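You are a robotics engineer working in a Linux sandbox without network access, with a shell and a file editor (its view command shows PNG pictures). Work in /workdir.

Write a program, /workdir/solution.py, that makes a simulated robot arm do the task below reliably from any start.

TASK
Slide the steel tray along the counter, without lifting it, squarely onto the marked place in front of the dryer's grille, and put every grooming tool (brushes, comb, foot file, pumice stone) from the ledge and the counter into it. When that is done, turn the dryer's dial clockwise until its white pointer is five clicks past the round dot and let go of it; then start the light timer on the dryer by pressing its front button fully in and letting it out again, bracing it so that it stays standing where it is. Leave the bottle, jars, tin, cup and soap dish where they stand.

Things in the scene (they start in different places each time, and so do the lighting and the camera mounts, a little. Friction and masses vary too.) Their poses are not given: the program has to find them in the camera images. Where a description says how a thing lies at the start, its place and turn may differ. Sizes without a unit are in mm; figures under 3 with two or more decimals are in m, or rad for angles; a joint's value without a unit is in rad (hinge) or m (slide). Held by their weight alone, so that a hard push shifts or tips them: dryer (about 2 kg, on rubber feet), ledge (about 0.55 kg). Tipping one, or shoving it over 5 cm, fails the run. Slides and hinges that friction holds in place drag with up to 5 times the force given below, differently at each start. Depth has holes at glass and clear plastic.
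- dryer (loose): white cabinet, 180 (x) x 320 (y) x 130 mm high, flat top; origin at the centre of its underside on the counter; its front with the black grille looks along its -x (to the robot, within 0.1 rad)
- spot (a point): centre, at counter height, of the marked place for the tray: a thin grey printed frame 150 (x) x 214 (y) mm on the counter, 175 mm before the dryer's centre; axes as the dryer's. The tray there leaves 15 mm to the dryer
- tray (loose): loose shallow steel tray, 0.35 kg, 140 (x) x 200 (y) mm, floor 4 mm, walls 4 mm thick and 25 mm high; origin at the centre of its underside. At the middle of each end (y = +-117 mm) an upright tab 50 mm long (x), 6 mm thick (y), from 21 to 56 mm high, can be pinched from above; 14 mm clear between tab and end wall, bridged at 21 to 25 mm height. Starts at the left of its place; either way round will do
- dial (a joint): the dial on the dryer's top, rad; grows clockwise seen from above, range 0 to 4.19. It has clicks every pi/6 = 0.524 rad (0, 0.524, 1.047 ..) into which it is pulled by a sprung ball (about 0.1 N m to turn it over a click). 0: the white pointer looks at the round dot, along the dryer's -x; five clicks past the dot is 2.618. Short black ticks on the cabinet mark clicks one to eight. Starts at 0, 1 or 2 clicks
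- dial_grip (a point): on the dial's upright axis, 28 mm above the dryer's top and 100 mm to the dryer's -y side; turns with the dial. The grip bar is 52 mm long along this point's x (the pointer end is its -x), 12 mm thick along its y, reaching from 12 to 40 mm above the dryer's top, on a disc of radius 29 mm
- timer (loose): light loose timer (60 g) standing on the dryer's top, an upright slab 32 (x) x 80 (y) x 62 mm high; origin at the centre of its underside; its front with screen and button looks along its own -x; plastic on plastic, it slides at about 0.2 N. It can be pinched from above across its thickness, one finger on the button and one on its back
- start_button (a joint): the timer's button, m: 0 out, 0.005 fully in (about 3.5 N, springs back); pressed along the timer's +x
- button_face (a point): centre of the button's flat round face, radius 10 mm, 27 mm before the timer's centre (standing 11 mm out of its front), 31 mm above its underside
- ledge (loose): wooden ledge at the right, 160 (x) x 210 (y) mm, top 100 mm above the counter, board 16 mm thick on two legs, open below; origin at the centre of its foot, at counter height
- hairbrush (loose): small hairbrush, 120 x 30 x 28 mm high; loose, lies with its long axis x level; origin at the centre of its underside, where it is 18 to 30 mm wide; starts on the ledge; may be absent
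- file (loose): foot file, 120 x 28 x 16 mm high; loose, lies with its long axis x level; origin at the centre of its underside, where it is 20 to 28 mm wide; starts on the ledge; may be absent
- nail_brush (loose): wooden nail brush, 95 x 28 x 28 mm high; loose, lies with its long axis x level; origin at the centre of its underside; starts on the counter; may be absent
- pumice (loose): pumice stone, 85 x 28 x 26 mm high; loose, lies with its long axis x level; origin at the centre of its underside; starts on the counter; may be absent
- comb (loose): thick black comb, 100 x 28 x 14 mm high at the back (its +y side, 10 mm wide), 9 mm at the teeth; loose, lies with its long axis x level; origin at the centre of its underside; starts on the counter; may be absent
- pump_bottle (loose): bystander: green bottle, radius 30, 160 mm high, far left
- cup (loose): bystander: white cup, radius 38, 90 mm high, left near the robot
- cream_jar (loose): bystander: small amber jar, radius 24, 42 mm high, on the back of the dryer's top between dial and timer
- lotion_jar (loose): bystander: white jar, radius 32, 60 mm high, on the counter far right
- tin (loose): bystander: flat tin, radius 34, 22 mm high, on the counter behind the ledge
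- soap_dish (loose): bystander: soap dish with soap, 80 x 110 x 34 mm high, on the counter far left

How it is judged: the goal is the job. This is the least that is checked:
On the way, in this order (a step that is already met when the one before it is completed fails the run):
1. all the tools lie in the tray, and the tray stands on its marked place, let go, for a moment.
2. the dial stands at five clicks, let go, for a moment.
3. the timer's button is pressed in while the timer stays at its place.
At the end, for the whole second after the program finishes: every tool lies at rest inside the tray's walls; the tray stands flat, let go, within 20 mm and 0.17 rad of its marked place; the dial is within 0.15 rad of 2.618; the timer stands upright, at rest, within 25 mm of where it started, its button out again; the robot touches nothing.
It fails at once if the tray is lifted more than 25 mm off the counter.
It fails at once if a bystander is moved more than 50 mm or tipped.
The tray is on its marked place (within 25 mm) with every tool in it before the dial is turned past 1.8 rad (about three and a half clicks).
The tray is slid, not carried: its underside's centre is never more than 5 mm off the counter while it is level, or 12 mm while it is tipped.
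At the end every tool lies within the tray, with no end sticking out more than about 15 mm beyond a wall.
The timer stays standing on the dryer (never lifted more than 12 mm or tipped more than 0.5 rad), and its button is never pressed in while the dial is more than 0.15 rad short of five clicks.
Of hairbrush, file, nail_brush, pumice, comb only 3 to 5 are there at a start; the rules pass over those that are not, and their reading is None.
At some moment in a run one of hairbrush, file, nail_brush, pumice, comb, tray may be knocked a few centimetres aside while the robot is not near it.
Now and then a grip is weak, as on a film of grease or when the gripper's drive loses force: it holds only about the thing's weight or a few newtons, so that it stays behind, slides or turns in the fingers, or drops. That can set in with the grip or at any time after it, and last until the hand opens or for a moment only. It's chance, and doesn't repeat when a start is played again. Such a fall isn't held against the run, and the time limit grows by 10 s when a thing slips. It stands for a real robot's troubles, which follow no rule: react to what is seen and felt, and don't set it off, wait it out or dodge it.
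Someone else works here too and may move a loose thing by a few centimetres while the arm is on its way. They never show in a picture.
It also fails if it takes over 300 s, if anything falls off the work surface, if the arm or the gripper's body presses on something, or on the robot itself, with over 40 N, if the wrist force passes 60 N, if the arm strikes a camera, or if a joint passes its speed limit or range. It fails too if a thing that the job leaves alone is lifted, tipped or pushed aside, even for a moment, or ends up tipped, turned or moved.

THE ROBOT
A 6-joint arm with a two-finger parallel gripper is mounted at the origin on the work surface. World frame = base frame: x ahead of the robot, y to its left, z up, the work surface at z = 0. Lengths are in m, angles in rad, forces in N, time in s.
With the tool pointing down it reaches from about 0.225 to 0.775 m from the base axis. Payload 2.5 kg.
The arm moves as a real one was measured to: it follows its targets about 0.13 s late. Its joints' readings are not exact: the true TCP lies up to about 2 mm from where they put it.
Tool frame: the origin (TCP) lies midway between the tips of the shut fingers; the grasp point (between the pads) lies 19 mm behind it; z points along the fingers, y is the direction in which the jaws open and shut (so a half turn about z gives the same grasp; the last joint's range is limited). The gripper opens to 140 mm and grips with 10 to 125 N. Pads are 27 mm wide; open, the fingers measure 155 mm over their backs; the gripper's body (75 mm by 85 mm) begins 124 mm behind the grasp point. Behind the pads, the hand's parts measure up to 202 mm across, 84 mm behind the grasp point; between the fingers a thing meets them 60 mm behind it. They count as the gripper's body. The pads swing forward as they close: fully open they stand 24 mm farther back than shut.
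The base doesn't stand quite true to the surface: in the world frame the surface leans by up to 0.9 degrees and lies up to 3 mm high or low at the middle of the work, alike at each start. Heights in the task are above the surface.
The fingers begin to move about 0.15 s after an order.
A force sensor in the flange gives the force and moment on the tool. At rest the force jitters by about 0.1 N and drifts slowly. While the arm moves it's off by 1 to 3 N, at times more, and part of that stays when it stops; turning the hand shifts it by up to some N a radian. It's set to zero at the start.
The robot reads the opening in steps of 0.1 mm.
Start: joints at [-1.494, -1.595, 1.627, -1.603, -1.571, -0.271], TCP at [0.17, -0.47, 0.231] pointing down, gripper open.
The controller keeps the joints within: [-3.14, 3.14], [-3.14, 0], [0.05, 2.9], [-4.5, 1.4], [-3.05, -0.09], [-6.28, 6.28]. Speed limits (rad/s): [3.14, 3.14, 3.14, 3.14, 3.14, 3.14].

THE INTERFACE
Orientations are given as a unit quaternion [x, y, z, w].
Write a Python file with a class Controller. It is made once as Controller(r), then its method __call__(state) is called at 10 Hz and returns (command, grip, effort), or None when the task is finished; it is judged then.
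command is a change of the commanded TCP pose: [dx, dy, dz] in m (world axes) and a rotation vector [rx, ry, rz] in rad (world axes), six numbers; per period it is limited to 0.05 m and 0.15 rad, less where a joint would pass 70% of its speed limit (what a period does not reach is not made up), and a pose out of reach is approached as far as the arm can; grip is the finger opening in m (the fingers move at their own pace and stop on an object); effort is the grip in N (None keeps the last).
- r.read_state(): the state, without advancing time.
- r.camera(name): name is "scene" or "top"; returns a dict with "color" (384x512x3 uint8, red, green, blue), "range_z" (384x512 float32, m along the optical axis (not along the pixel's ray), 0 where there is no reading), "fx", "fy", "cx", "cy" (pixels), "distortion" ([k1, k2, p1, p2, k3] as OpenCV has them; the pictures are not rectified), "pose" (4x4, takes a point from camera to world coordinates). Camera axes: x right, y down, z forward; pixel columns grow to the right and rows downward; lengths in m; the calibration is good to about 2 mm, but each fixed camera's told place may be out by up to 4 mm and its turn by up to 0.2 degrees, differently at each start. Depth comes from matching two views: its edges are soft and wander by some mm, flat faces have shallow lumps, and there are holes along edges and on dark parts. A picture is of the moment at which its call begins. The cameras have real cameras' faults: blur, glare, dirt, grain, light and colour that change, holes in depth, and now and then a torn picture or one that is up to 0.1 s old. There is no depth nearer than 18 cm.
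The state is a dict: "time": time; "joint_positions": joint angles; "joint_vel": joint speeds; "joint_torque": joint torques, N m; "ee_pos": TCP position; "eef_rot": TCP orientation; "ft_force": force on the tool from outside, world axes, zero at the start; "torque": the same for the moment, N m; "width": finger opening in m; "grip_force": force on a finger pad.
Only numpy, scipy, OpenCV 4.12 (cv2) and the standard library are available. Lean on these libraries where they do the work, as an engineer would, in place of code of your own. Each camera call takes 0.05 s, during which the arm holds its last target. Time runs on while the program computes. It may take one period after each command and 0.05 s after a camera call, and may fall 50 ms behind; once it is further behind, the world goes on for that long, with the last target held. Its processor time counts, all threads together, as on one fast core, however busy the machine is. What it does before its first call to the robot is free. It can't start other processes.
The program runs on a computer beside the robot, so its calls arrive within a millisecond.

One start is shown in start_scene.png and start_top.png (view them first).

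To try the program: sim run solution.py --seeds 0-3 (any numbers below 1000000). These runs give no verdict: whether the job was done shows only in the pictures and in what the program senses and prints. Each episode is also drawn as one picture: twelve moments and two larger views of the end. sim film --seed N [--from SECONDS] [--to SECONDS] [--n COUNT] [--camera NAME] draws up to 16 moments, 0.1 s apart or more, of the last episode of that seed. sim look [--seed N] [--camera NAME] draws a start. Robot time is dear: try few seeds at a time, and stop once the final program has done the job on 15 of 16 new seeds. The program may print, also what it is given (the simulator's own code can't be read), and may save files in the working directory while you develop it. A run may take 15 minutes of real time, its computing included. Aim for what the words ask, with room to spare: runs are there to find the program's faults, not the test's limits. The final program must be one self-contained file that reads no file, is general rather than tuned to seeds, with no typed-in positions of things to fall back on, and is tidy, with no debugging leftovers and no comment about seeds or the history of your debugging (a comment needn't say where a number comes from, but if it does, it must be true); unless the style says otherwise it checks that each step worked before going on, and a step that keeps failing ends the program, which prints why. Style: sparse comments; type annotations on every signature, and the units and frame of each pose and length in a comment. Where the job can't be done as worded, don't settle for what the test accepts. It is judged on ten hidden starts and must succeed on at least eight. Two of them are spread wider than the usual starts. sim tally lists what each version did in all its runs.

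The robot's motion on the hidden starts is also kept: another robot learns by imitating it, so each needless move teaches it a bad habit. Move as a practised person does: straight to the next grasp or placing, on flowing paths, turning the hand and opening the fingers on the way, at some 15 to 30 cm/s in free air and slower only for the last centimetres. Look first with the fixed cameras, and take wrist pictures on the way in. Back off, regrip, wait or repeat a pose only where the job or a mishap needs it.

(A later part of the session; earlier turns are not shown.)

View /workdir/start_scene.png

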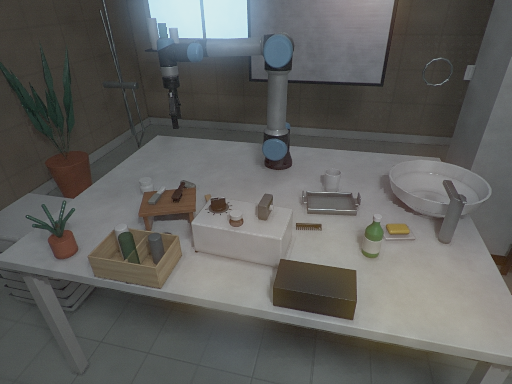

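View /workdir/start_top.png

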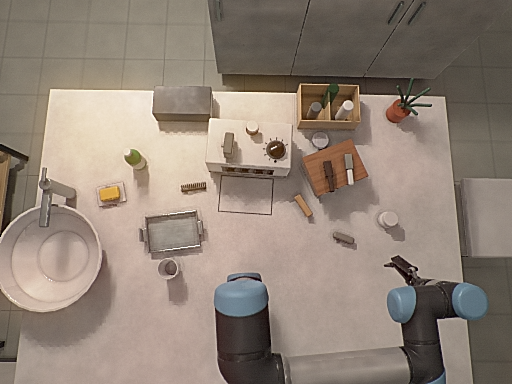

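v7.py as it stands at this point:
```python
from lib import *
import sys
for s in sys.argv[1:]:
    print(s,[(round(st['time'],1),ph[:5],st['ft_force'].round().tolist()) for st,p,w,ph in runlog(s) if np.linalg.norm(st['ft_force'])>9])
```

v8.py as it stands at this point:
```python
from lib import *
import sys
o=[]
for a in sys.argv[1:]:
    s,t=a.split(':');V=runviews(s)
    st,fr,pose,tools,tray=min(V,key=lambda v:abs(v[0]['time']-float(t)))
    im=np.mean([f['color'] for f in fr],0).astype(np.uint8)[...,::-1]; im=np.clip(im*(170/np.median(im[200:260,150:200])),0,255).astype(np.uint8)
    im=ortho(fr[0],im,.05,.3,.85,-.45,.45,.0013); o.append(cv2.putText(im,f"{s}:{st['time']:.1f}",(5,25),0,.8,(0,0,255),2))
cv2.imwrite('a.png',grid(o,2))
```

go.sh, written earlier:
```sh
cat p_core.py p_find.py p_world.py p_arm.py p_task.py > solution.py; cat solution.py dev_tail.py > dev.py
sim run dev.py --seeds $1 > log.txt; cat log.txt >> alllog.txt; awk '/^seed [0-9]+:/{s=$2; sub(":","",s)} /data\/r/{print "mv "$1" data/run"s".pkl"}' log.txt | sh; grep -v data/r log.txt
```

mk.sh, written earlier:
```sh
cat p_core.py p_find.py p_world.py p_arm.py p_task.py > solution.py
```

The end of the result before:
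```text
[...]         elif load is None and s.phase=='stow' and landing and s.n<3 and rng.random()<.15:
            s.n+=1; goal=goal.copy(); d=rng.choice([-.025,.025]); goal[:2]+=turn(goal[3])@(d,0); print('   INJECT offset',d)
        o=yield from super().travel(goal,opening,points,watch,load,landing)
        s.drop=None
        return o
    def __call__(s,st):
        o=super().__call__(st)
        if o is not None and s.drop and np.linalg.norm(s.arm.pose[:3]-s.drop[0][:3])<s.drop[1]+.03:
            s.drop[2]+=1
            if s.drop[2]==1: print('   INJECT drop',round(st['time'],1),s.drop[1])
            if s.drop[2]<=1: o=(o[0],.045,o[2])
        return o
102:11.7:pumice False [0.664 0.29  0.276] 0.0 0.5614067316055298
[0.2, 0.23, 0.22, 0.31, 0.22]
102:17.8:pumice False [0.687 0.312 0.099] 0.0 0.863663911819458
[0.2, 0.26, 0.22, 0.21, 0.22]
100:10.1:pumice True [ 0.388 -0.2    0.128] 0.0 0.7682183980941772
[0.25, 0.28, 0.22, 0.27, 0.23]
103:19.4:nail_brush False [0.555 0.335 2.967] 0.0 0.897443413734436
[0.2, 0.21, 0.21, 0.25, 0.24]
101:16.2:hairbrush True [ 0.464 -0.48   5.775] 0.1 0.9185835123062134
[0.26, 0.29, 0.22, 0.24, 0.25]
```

```bash
cd /workdir && sh go.sh 104-107; python3 v7.py 104 105 106 107; python3 v8.py 104:99 105:99 106:99 107:99
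```

View /workdir/a.png

```text
seed 104: ran (39.57 s, 1.07 s of it while the program computed)
  peaks (forces smoothed over 0.04 s; joint_speed as a share of its limit): {'wrist_N': 6.04, 'joint_speed': 0.43}; upsets: ['hairbrush knocked at 31.0 s']
  printed:
    0.0 slide_tray 
    7.2 stow comb
    13.5 stow file
       16.8 comb placed d=[-5.  0.  2.] 0.70->0.88 floor 0.004
    20.9 stow hairbrush
       24.1 file placed d=[ -2.  -2. -13.] 0.70->0.82 floor 0.004
    27.4 turn_dial 
       29.6 hairbrush placed d=[-3. -1.  6.] 0.70->0.96 floor 0.004
    32.8 press_button 
    36.4 uncover 
       38.0 hairbrush MOVED d=[ 8. -6. 11.] 0.96->0.98 floor 0.004
    Done.
    end [0. 0. 0.] [('c', -5, -52, 0), ('h', 5, -7, 1), ('f', -2, 50, -1)]
seed 105: ran (37.63 s, 1.08 s of it while the program computed)
  peaks (forces smoothed over 0.04 s; joint_speed as a share of its limit): {'wrist_N': 5.94, 'joint_speed': 0.37}; upsets: ['tray was moved 29 mm at 3.8 s', 'file knocked at 31.1 s']
  printed:
    0.0 slide_tray 
       3.9 TRAY d=[24. 17.  2.] off=[-115.  186.   71.]
       3.9 BROKEN_OFF at [0.387 0.08  0.088] w 0.0900 F [-2.6 -1.3  0.8]
    7.3 stow file
    12.7 stow hairbrush
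       15.5 file placed d=[ 3. -2. 12.] 0.70->0.61 floor 0.004
    18.5 stow nail_brush
       21.4 hairbrush placed d=[  3.  -0. -25.] 0.70->0.99 floor 0.004
    24.9 turn_dial 
       27.2 nail_brush placed d=[-3. -1.  2.] 0.70->0.95 floor 0.004
    30.4 press_button 
    34.5 uncover 
       36.1 file MOVED d=[-8.  6. 47.] 0.62->0.66 floor 0.004
    Done.
    end [-0. -0.  0.] [('h', 4, -52, -2), ('f', -6, 4, 3), ('n', -3, 51, 0)]
seed 106: ran (53.62 s, 1.12 s of it while the program computed)
  peaks (forces smoothed over 0.04 s; joint_speed as a share of its limit): {'wrist_N': 7.31, 'joint_speed': 0.42}; upsets: ['file knocked at 48.1 s']
  printed:
    0.0 slide_tray 
    8.1 stow comb
    14.9 stow file
       17.7 comb placed d=[-2. -1.  3.] 0.70->0.84 floor 0.004
    21.3 stow pumice
       24.6 file placed d=[ -2.  -3. -28.] 0.70->0.74 floor 0.004
    28.5 stow hairbrush
       30.9 pumice placed d=[ 8. -2. 63.] 0.70->0.74 floor 0.004
    33.9 stow nail_brush
       37.1 hairbrush placed d=[ 1. -4. 12.] 0.70->0.83 floor 0.004
    41.2 turn_dial 
       43.6 file MOVED d=[5. 0. 3.] 0.79->0.88 floor 0.004
       43.6 nail_brush placed d=[ 1.  3. 28.] 0.70->0.94 floor 0.004
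    46.8 press_button 
    50.6 uncover 
    Done.
    end [0. 0. 0.] [('p', -8, -67, -176), ('c', -2, -35, 0), ('h', 3, -6, 1), ('f', 2, 33, 1), ('n', -1, 67, -176)]
seed 107: ran (51.74 s, 0.99 s of it while the program computed)
  peaks (forces smoothed over 0.04 s; joint_speed as a share of its limit): {'wrist_N': 6.58, 'joint_speed': 0.38}
  printed:
    0.0 slide_tray 
    8.0 stow comb
    12.6 stow file
       15.3 comb placed d=[ -0.  -0. -37.] 0.70->0.96 floor 0.004
    19.1 stow pumice
    25.6 stow hairbrush
       28.4 pumice placed d=[4. 1. 1.] 0.70->0.68 floor 0.004
       28.4 file placed d=[ -3.  -0. -12.] 0.70->0.77 floor 0.004
    31.8 stow nail_brush
       35.2 hairbrush placed d=[ -0.  -1. -10.] 0.70->0.81 floor 0.004
    38.9 turn_dial 
       41.3 nail_brush placed d=[-5. -1. 34.] 0.70->0.81 floor 0.004
    44.6 press_button 
    48.8 uncover 
    Done.
    end [0. 0. 0.] [('p', -5, -70, -179), ('c', 0, -35, 177), ('h', -1, -1, 0), ('f', 3, 35, 178), ('n', -5, 68, 2)]
seed 104 drawn, picture: /workdir/pics/film_88_104.png
seed 105 drawn, picture: /workdir/pics/film_88_105.png
seed 106 drawn, picture: /workdir/pics/film_88_106.png
seed 107 drawn, picture: /workdir/pics/film_88_107.png
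4 run
104 [(5.3, 'slide', [-2.0, 4.0, 9.0])]
105 [(5.3, 'slide', [-5.0, -4.0, 9.0])]
106 [(5.4, 'slide', [-3.0, -19.0, 12.0])]
107 []
```

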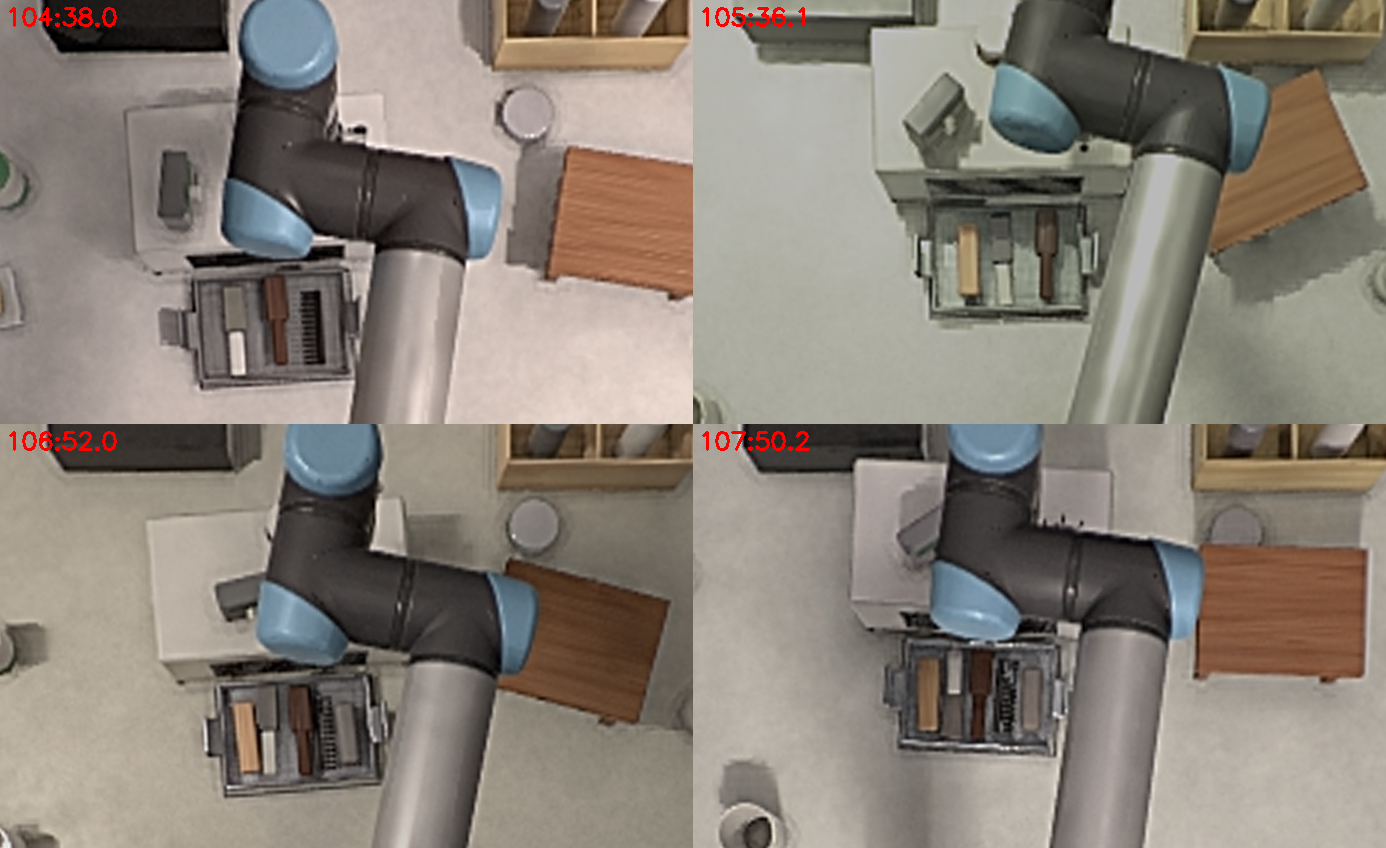

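```bash
cd /workdir && sh mk.sh && md5sum solution.py && sim run solution.py --seeds 200-203 | tee -a final.txt
```

```text
e3e2821c342c5f02eceac7b9658fa325  solution.py
seed 200: ran (44.83 s, 1.08 s of it while the program computed)
  peaks (forces smoothed over 0.04 s; joint_speed as a share of its limit): {'wrist_N': 5.31, 'joint_speed': 0.36}
  printed:
    Done.
seed 201: ran (41.17 s, 0.77 s of it while the program computed)
  peaks (forces smoothed over 0.04 s; joint_speed as a share of its limit): {'wrist_N': 4.88, 'joint_speed': 0.37}; upsets: ['comb knocked at 16.8 s']
  printed:
    Done.
seed 202: ran (49.35 s, 1.25 s of it while the program computed)
  peaks (forces smoothed over 0.04 s; joint_speed as a share of its limit): {'wrist_N': 6.53, 'joint_speed': 0.38}; upsets: ['file knocked at 37.8 s']
  printed:
    Done.
seed 203: ran (56.47 s, 1.27 s of it while the program computed)
  peaks (forces smoothed over 0.04 s; joint_speed as a share of its limit): {'wrist_N': 7.03, 'joint_speed': 0.36}; upsets: ['tray was moved 23 mm at 3.9 s', 'tray knocked at 15.7 s']
  printed:
    Done.
seed 200 drawn, picture: /workdir/pics/film_92_200.png
seed 201 drawn, picture: /workdir/pics/film_92_201.png
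seed 202 drawn, picture: /workdir/pics/film_92_202.png
seed 203 drawn, picture: /workdir/pics/film_92_203.png
4 run
```

View /workdir/pics/film_92_203.png

```bash
cd /workdir && cat > ends.py <<'E'
import cv2,sys,glob,numpy as np
o=[]
for s in sys.argv[1:]:
    f=sorted(glob.glob(f'pics/film_*_{s}.png'),key=lambda p:int(p.split('_')[1]))[-1]; im=cv2.imread(f)
    a=cv2.resize(im[740:1020,90:520],None,fx=1.7,fy=1.7,interpolation=cv2.INTER_CUBIC)
    b=cv2.resize(im[860:1000,780:980],None,fx=3.4,fy=3.4,interpolation=cv2.INTER_CUBIC)
    o.append(cv2.putText(np.hstack([a,b]),s,(5,30),0,1,(0,0,255),2))
cv2.imwrite('a.png',np.vstack(o))
E
python3 ends.py 200 201 202 203
```

View /workdir/a.png

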